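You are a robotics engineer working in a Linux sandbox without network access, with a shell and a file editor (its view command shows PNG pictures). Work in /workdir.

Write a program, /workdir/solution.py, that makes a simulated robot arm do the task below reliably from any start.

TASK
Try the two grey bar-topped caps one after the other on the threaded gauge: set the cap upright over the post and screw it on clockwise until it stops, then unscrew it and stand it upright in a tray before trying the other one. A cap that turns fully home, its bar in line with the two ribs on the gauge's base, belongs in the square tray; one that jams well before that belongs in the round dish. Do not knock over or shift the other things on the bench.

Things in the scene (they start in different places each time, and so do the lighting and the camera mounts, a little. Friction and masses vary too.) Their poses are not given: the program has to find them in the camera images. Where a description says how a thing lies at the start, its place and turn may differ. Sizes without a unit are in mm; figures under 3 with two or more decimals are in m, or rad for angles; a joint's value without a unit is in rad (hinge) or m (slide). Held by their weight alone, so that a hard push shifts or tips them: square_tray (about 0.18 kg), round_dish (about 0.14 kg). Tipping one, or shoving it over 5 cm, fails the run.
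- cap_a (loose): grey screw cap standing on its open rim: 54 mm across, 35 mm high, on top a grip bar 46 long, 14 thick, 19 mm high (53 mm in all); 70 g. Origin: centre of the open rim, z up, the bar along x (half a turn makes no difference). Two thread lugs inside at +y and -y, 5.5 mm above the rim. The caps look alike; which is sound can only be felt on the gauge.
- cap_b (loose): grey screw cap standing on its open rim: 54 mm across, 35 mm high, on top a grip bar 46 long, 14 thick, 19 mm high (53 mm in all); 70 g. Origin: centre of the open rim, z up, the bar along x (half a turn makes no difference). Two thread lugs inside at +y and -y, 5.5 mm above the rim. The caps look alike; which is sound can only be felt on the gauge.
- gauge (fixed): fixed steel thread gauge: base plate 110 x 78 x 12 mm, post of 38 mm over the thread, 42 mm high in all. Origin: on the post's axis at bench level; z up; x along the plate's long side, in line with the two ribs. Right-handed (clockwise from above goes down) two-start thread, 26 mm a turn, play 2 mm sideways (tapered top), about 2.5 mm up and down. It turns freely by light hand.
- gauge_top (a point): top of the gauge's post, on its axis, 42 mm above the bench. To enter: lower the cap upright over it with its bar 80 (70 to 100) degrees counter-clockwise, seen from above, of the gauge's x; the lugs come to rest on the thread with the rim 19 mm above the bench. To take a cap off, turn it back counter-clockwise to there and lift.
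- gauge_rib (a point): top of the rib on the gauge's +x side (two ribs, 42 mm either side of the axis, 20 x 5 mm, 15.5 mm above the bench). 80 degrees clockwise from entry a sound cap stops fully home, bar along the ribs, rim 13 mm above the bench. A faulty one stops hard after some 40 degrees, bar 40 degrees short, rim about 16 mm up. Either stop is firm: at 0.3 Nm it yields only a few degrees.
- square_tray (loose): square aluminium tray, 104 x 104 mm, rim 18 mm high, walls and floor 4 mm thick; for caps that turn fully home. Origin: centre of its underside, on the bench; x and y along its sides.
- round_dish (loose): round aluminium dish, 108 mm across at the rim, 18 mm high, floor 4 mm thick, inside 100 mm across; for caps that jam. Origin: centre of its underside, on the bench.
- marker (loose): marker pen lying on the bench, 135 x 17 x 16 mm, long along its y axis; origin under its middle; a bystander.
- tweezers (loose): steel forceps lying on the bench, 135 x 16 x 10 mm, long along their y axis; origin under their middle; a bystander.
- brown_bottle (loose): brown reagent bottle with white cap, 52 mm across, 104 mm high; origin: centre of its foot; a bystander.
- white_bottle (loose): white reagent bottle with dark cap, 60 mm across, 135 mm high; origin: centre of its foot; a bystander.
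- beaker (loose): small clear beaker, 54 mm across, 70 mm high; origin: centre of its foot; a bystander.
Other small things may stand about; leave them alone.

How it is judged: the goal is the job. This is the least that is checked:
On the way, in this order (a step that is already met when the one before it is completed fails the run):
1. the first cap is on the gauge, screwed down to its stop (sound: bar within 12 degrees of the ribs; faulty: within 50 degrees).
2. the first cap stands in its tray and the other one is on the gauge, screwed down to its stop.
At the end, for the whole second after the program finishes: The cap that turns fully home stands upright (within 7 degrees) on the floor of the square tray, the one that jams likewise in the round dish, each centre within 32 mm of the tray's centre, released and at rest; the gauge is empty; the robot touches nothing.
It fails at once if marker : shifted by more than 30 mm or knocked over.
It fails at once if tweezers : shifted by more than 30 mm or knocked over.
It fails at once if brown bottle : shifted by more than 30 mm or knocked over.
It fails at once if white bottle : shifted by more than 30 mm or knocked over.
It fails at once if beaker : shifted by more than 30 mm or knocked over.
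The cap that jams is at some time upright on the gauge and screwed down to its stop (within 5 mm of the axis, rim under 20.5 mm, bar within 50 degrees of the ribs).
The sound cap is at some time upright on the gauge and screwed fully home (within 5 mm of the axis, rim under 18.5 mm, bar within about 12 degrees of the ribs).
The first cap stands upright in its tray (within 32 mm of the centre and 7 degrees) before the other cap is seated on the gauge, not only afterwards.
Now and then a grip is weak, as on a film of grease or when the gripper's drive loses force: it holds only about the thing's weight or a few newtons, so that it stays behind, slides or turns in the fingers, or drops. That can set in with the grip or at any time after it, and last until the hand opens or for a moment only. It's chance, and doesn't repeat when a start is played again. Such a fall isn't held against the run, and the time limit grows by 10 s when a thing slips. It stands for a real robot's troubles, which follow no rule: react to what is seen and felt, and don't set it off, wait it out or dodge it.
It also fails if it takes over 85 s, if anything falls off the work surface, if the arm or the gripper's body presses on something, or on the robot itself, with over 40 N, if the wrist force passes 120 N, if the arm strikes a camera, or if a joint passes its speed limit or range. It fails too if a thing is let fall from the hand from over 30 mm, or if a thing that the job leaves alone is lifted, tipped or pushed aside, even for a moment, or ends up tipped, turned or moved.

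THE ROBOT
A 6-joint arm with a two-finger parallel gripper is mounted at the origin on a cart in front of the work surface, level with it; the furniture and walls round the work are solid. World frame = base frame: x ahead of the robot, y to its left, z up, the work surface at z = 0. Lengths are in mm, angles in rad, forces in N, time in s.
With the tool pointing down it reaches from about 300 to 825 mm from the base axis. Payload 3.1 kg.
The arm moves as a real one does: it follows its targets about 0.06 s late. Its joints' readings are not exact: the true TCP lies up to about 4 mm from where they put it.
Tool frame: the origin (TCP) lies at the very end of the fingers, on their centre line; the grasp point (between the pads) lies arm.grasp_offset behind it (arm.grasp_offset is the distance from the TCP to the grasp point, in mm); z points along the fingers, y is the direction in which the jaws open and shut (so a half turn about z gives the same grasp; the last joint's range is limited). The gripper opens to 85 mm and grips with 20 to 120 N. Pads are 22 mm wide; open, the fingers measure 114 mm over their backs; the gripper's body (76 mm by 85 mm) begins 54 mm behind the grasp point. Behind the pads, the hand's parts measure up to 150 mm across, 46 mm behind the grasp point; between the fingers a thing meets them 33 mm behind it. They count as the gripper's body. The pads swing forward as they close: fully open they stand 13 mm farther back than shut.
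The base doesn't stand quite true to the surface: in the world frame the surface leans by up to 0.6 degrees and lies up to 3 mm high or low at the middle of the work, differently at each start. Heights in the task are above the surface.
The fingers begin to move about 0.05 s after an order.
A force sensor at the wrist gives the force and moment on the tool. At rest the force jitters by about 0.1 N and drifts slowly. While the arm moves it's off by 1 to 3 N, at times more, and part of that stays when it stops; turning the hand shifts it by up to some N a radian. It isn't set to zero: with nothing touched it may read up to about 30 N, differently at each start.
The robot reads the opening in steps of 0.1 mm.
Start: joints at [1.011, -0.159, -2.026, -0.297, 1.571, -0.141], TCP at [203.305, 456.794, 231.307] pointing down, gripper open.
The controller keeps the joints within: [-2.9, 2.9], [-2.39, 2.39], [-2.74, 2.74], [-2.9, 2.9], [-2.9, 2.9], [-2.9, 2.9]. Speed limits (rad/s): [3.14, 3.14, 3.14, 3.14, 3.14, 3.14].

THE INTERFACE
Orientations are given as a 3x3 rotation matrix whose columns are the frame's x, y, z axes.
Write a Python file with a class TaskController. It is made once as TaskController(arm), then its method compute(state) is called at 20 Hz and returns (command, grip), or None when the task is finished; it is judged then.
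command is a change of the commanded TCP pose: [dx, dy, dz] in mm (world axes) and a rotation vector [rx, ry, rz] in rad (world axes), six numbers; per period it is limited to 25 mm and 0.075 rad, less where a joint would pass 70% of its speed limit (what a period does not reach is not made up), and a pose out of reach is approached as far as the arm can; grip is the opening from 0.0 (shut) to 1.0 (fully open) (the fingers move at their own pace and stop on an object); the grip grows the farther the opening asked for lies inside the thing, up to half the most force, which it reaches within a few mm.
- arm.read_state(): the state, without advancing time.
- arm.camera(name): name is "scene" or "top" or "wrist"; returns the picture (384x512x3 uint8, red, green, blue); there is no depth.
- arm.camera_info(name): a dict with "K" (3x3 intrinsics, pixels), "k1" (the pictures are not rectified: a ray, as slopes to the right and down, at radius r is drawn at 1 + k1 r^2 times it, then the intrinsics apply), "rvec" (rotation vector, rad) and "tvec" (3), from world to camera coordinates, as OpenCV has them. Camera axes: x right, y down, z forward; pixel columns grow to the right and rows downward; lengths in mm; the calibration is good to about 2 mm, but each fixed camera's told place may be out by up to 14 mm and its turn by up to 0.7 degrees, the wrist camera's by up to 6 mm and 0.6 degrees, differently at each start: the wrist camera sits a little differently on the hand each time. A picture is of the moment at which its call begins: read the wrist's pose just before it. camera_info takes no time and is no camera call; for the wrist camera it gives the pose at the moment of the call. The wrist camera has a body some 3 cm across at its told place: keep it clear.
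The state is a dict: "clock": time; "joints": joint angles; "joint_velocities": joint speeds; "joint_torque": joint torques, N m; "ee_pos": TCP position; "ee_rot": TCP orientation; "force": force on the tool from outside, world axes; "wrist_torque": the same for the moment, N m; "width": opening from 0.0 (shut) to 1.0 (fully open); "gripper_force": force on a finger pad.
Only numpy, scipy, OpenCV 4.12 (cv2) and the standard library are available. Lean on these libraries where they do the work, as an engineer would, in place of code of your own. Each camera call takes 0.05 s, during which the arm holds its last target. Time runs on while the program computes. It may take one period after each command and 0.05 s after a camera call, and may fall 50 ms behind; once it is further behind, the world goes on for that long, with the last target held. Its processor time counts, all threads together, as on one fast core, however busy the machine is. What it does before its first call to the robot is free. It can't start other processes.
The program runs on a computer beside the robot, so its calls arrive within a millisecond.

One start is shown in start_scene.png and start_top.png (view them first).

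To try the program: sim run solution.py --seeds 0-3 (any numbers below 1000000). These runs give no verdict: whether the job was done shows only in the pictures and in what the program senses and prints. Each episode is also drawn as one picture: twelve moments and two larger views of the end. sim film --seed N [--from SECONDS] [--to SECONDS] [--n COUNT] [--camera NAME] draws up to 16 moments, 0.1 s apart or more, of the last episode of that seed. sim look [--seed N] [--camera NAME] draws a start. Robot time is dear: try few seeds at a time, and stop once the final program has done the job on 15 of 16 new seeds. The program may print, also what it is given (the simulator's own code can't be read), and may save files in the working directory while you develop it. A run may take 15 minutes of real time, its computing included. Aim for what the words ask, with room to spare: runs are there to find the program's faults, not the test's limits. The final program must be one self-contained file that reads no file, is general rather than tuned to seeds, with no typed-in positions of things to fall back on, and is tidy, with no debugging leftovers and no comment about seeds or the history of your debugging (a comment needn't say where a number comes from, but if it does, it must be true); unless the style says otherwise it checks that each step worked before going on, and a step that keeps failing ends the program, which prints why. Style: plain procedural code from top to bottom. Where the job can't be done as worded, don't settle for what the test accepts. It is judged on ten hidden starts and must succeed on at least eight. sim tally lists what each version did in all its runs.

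View /workdir/start_scene.png

View /workdir/start_top.png

```bash
cd /workdir; ls -la; sim --help; sim run --help; sim look --help; sim film --help; nproc; python3 -c "import cv2,scipy,numpy;print(cv2.__version__,scipy.__version__,numpy.__version__)"; python3 -c "import matplotlib"
```

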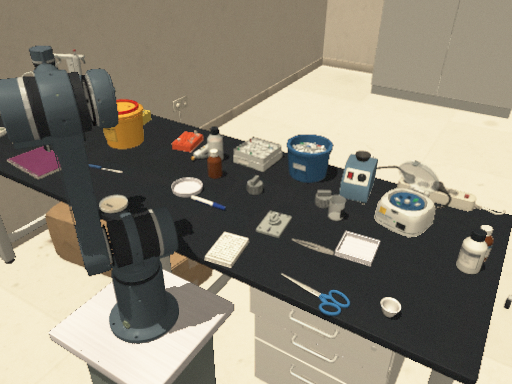

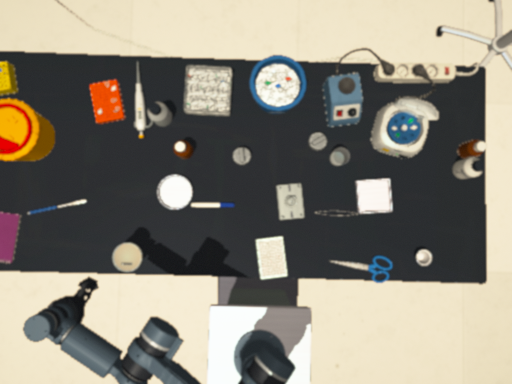

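```text
total 544
drwxr-xr-x  3 agent agent   4096 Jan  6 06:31 .
drwxr-xr-x 23 root  root    4096 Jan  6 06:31 ..
drwxr-xr-x  2 agent agent   4096 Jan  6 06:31 pics
-rw-r--r--  1 agent agent 308741 Jan  1  1970 start_scene.png
-rw-r--r--  1 agent agent 231249 Jan  1  1970 start_top.png
usage: sim [-h] {run,look,film,tally} ...

positional arguments:
  {run,look,film,tally}

options:
  -h, --help            show this help message and exit
usage: sim run [-h] [--seeds SEEDS] [--film] program

positional arguments:
  program

options:
  -h, --help     show this help message and exit
  --seeds SEEDS
  --film
usage: sim look [-h] [--seed SEED] [--camera CAMERA]

options:
  -h, --help       show this help message and exit
  --seed SEED
  --camera CAMERA
usage: sim film [-h] [--seed SEED] [--from START] [--to STOP] [--n N]
                [--camera CAMERA]

options:
  -h, --help       show this help message and exit
  --seed SEED
  --from START
  --to STOP
  --n N
  --camera CAMERA
4
4.12.0 1.16.1 2.3.5
Traceback (most recent call last):
  File "<string>", line 1, in <module>
    import matplotlib
ModuleNotFoundError: No module named 'matplotlib'
```

```bash
cd /workdir; for s in 0 1 2 3 4 5 6 7; do sim look --seed $s --camera top; done; sim look --seed 0 --camera wrist; sim look --seed 1; ls pics; sim tally
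```

```text
picture: /workdir/pics/look_1.png
picture: /workdir/pics/look_2.png
picture: /workdir/pics/look_3.png
picture: /workdir/pics/look_4.png
picture: /workdir/pics/look_5.png
picture: /workdir/pics/look_6.png
picture: /workdir/pics/look_7.png
picture: /workdir/pics/look_8.png
picture: /workdir/pics/look_9.png
picture: /workdir/pics/look_10.png
look_1.png
look_10.png
look_2.png
look_3.png
look_4.png
look_5.png
look_6.png
look_7.png
look_8.png
look_9.png
no runs yet
```

```bash
cd /workdir; python3 -c "
import cv2,numpy as np
I=[cv2.imread(f'pics/look_{i}.png') for i in range(1,11)]
print([i.shape for i in I])
I=[cv2.resize(i,(768,576),interpolation=cv2.INTER_CUBIC) for i in I]
cv2.imwrite('m.png',np.vstack([np.hstack(I[0:2]),np.hstack(I[2:4])]))
cv2.imwrite('m2.png',np.vstack([np.hstack(I[4:6]),np.hstack(I[6:8])]))
cv2.imwrite('m3.png',np.hstack(I[8:10]))"
```

View /workdir/m.png

View /workdir/m2.png

View /workdir/m3.png

```text
[(384, 512, 3), (384, 512, 3), (384, 512, 3), (384, 512, 3), (384, 512, 3), (384, 512, 3), (384, 512, 3), (384, 512, 3), (384, 512, 3), (384, 512, 3)]
```

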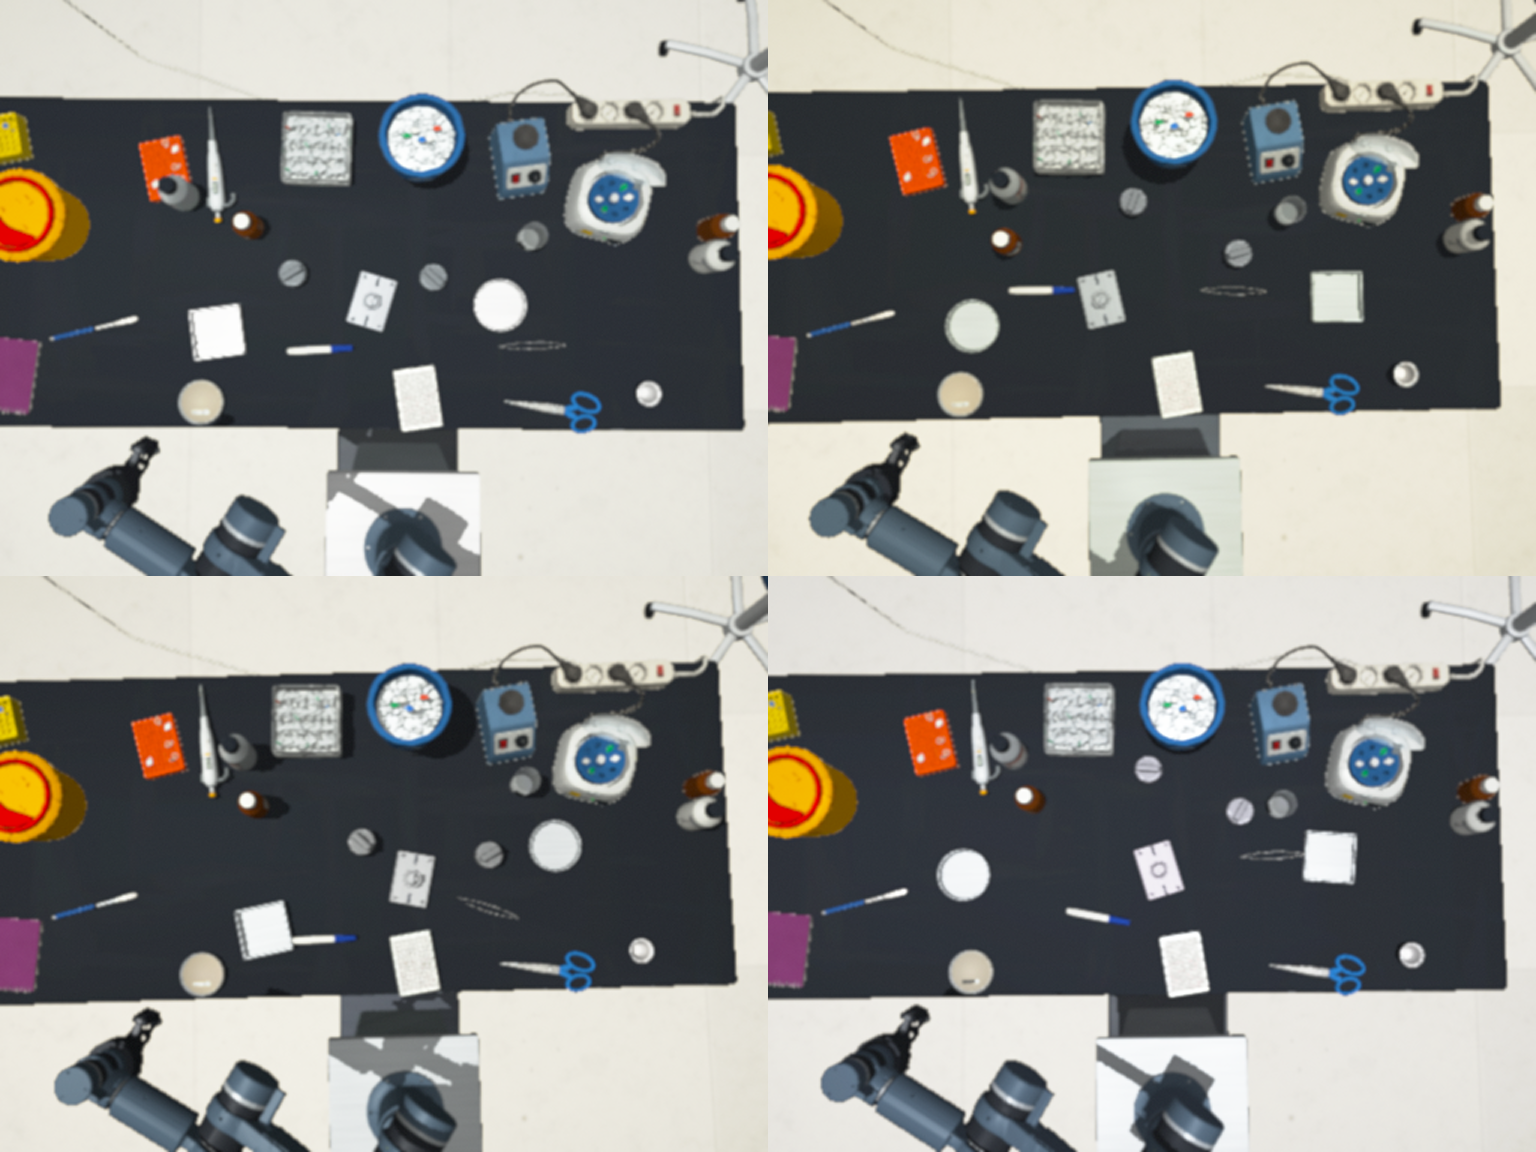

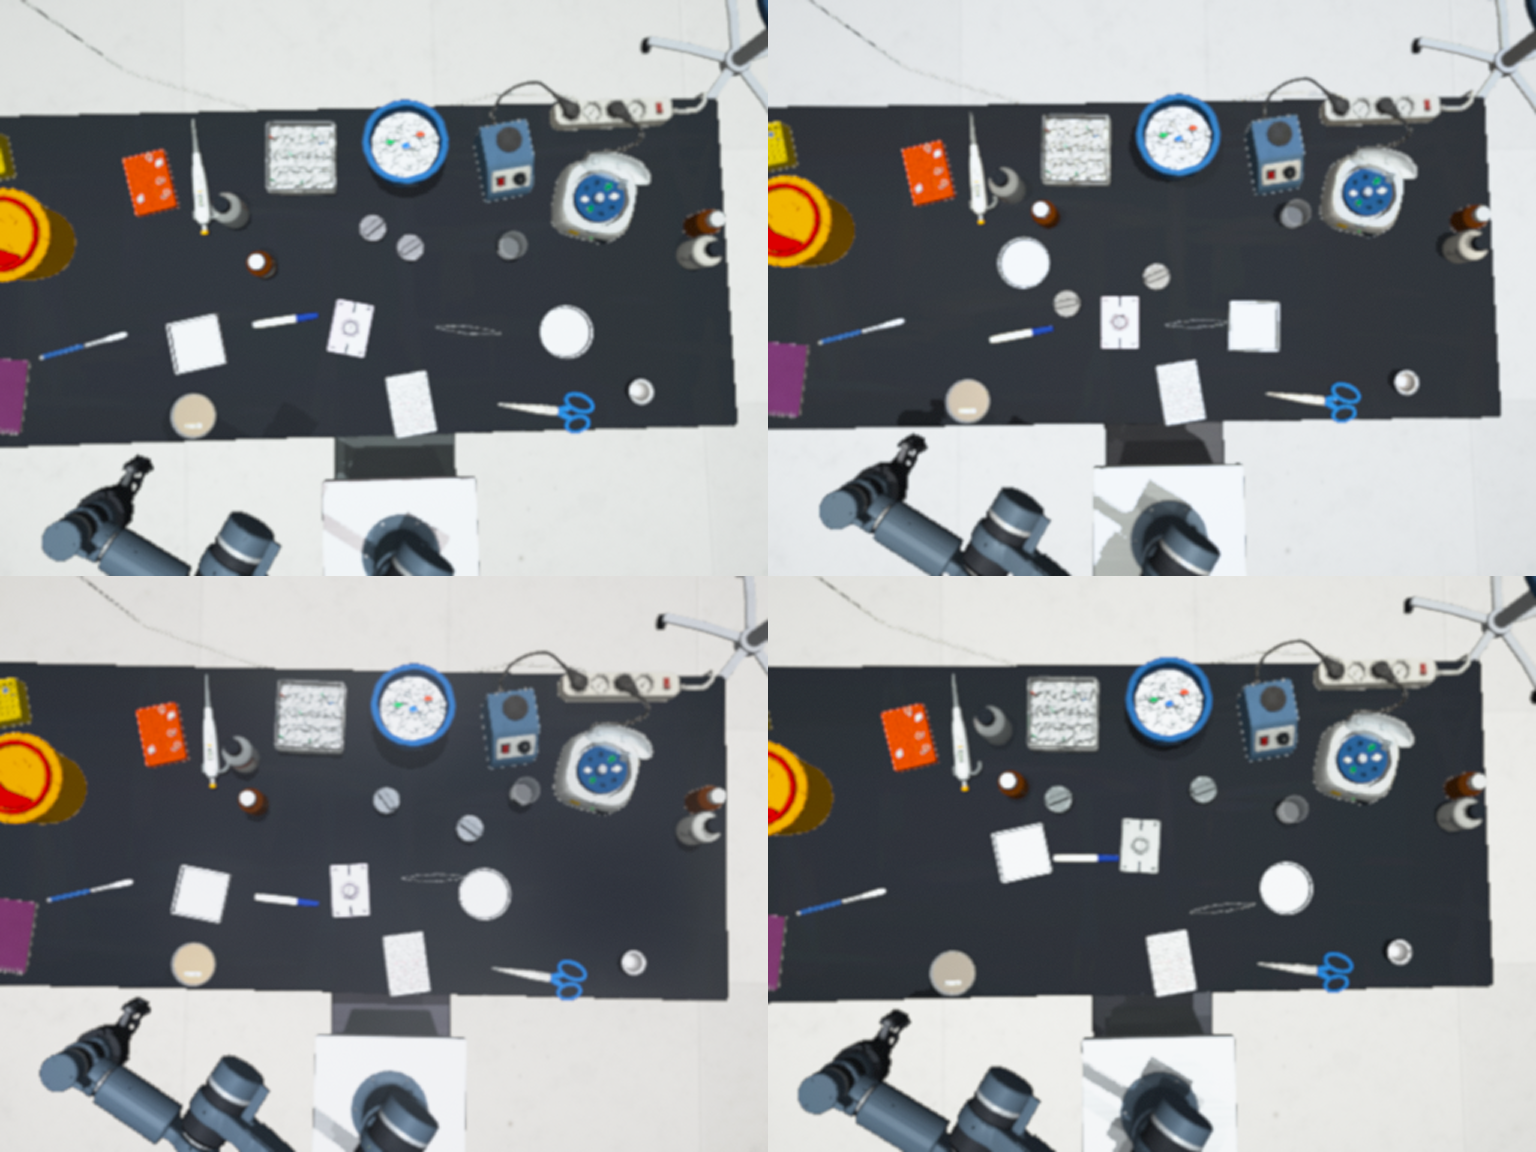

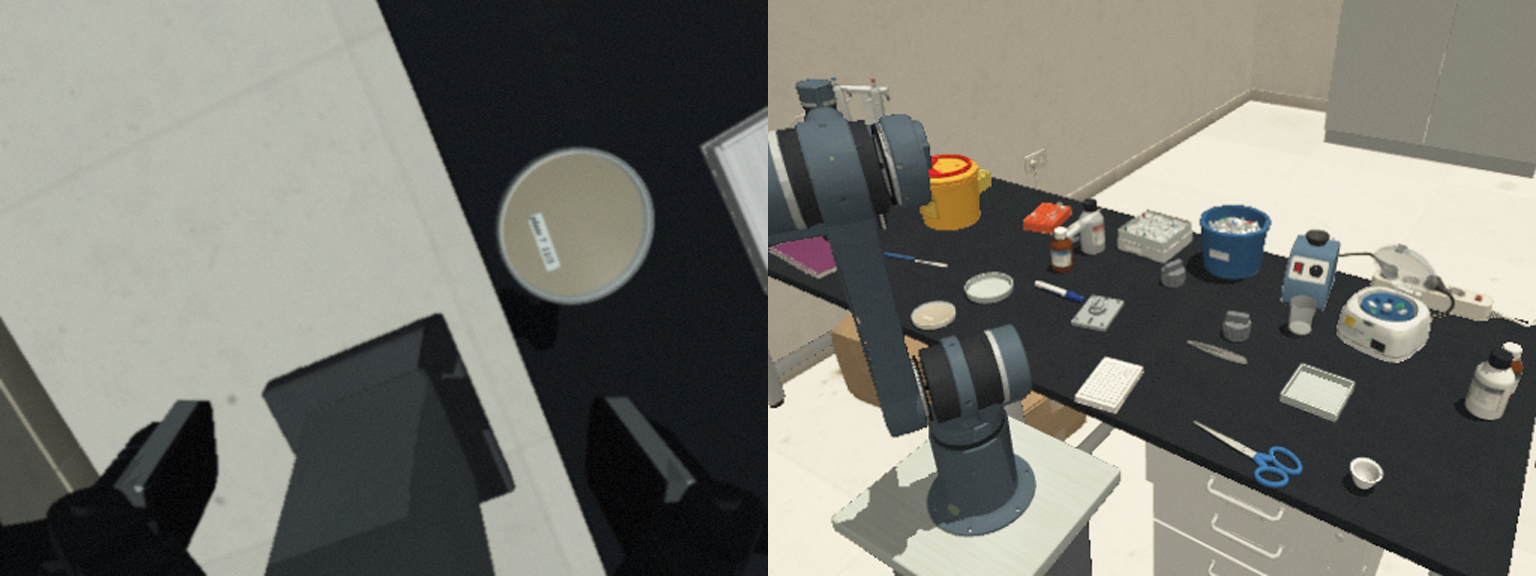

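```bash
cd /workdir; mkdir -p d; cat > probe.py <<'E'
import numpy as np, cv2, pickle, time, os
class TaskController:
    def __init__(s, arm):
        s.arm=arm
    def compute(s, st):
        a=s.arm
        out={'st':st}
        for n in ('top','scene','wrist'):
            out[n]=(a.camera_info(n),a.camera(n))
        R=np.array(st['ee_rot']);p=np.array(st['ee_pos'])
        i=out['wrist'][0];Rc=cv2.Rodrigues(np.array(i['rvec'],float))[0];C=-Rc.T@np.array(i['tvec'])
        np.set_printoptions(precision=4,suppress=True)
        k=len(os.listdir('/workdir/d'))
        if k<2:
            print(st,a.grasp_offset,[x for x in dir(a) if x[0]!='_'])
            for n in ('top','scene','wrist'):
                j=out[n][0];print(n,j,-cv2.Rodrigues(np.array(j['rvec'],float))[0].T@np.array(j['tvec']))
        print('cam in tool',R.T@(C-p),(R.T@Rc.T).ravel(),i['K'],i['k1'])
        pickle.dump(out,open(f'/workdir/d/start_{int(time.time()*1000)}.pkl','wb'))
        return None
E
time sim run probe.py --seeds 0-3; ls d
```

```text
seed 0: ran (1.45 s)
  peaks (forces smoothed over 0.04 s; joint_speed as a share of its limit): {'wrist_N': 0.07, 'joint_speed': 0.0}
  printed:
    {'clock': 0.0, 'joints': array([ 1.0116, -0.1585, -2.0329, -0.2894,  1.5736, -0.141 ]), 'joint_velocities': array([-0.0002, -0.001 , -0.0006, -0.0004, -0.0008, -0.0001]), 'joint_torque': array([ -0.0097, -23.5384,  18.1987,  -4.4398,  -0.0037,   0.0071]), 'ee_pos': array([200.3756, 453.868 , 226.0824]), 'ee_rot': array([[ 0.4061,  0.9138, -0.0099],
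           [ 0.9137, -0.4062, -0.0105],
           [-0.0136, -0.0048, -0.9999]]), 'force': array([ 2.4105,  4.5393, -7.5973]), 'wrist_torque': array([ 0.111 , -0.1423, -0.0489]), 'gripper_force': 0.0, 'width': 0.999718969555035} 18.700000000000003 ['MotionError', 'camera', 'camera_info', 'grasp_offset', 'read_state']
    top {'K': array([[458.5908,   0.    , 258.1144],
           [  0.    , 458.5908, 184.5051],
           [  0.    ,   0.    ,   1.    ]]), 'k1': 0.021532887906536853, 'rvec': array([ 2.1837, -2.1906,  0.0638]), 'tvec': array([  37.343 ,  562.7561, 1428.0843])} [ 471.8874   29.0104 1460.8198]
    scene {'K': array([[441.2229,   0.    , 256.9962],
           [  0.    , 441.2229, 193.0541],
           [  0.    ,   0.    ,   1.    ]]), 'k1': 0.05904661824418396, 'rvec': array([ 1.8898, -1.1104,  0.5605]), 'tvec': array([-265.6688,  306.0794, 1060.4453])} [-479.0425 -625.6748  817.2259]
    wrist {'K': array([[416.6796,   0.    , 263.351 ],
           [  0.    , 416.6796, 191.1709],
           [  0.    ,   0.    ,   1.    ]]), 'k1': -0.09207883772916438, 'rvec': array([-2.8046,  0.5958,  0.0909]), 'tvec': array([  2.1954, 442.221 , 509.1519])} [229.9661 516.8976 367.059 ]
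    cam in tool [  67.6872    0.7612 -141.9176] [-0.0011 -0.9647 -0.2633  1.     -0.001  -0.0003  0.0001 -0.2633  0.9647] [[416.6796   0.     263.351 ]
     [  0.     416.6796 191.1709]
     [  0.       0.       1.    ]] -0.09207883772916438
seed 1: ran (1.45 s)
  peaks (forces smoothed over 0.04 s; joint_speed as a share of its limit): {'wrist_N': 0.05, 'joint_speed': 0.0}
  printed:
    {'clock': 0.0, 'joints': array([ 1.0133, -0.1585, -2.0329, -0.2894,  1.5737, -0.141 ]), 'joint_velocities': array([ 0.0001, -0.0007, -0.    ,  0.0001,  0.0004,  0.0005]), 'joint_torque': array([ -0.1106, -23.3229,  18.2397,  -4.4406,   0.0122,   0.0166]), 'ee_pos': array([199.5591, 454.2313, 226.0765]), 'ee_rot': array([[ 0.4045,  0.9145, -0.01  ],
           [ 0.9144, -0.4046, -0.0105],
           [-0.0136, -0.0049, -0.9999]]), 'force': array([ 0.6501, -4.3942, -1.9609]), 'wrist_torque': array([-0.0402,  0.0229, -0.0517]), 'gripper_force': 0.0, 'width': 0.999718969555035} 18.700000000000003 ['MotionError', 'camera', 'camera_info', 'grasp_offset', 'read_state']
    top {'K': array([[458.5908,   0.    , 258.1144],
           [  0.    , 458.5908, 184.5051],
           [  0.    ,   0.    ,   1.    ]]), 'k1': 0.021532887906536853, 'rvec': array([ 2.1844, -2.2264,  0.0368]), 'tvec': array([  38.3957,  519.6009, 1431.646 ])} [ 473.5006   30.2629 1447.7399]
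    scene {'K': array([[441.2229,   0.    , 256.9962],
           [  0.    , 441.2229, 193.0541],
           [  0.    ,   0.    ,   1.    ]]), 'k1': 0.05904661824418396, 'rvec': array([ 1.9134, -1.0809,  0.5792]), 'tvec': array([-267.9567,  317.753 , 1032.953 ])} [-452.7863 -599.9481  821.4661]
    wrist {'K': array([[416.6796,   0.    , 263.351 ],
           [  0.    , 416.6796, 191.1709],
           [  0.    ,   0.    ,   1.    ]]), 'k1': -0.09207883772916438, 'rvec': array([-2.8051,  0.5933,  0.0907]), 'tvec': array([  2.2373, 442.2311, 509.1474])} [229.0461 517.3086 367.0614]
    cam in tool [  67.6874    0.7568 -141.9254] [-0.001  -0.9647 -0.2633  1.     -0.001  -0.0003  0.0001 -0.2633  0.9647] [[416.6796   0.     263.351 ]
     [  0.     416.6796 191.1709]
     [  0.       0.       1.    ]] -0.09207883772916438
seed 2: ran (1.45 s)
  peaks (forces smoothed over 0.04 s; joint_speed as a share of its limit): {'wrist_N': 0.08, 'joint_speed': 0.0}
  printed:
    cam in tool [  67.6863    0.7527 -141.9221] [-0.001  -0.9647 -0.2633  1.     -0.001  -0.0003  0.0001 -0.2633  0.9647] [[416.6796   0.     263.351 ]
     [  0.     416.6796 191.1709]
     [  0.       0.       1.    ]] -0.09207883772916438
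seed 3: ran (1.45 s)
  peaks (forces smoothed over 0.04 s; joint_speed as a share of its limit): {'wrist_N': 0.04, 'joint_speed': 0.0}
  printed:
    cam in tool [  67.689     0.7529 -141.9281] [-0.001  -0.9647 -0.2633  1.     -0.001  -0.0003  0.0001 -0.2633  0.9647] [[416.6796   0.     263.351 ]
     [  0.     416.6796 191.1709]
     [  0.       0.       1.    ]] -0.09207883772916438
4 run
start_1799217208311.pkl
start_1799217208439.pkl
start_1799217208821.pkl
start_1799217208824.pkl

real	0m8.456s
user	0m0.043s
sys	0m0.012s
```

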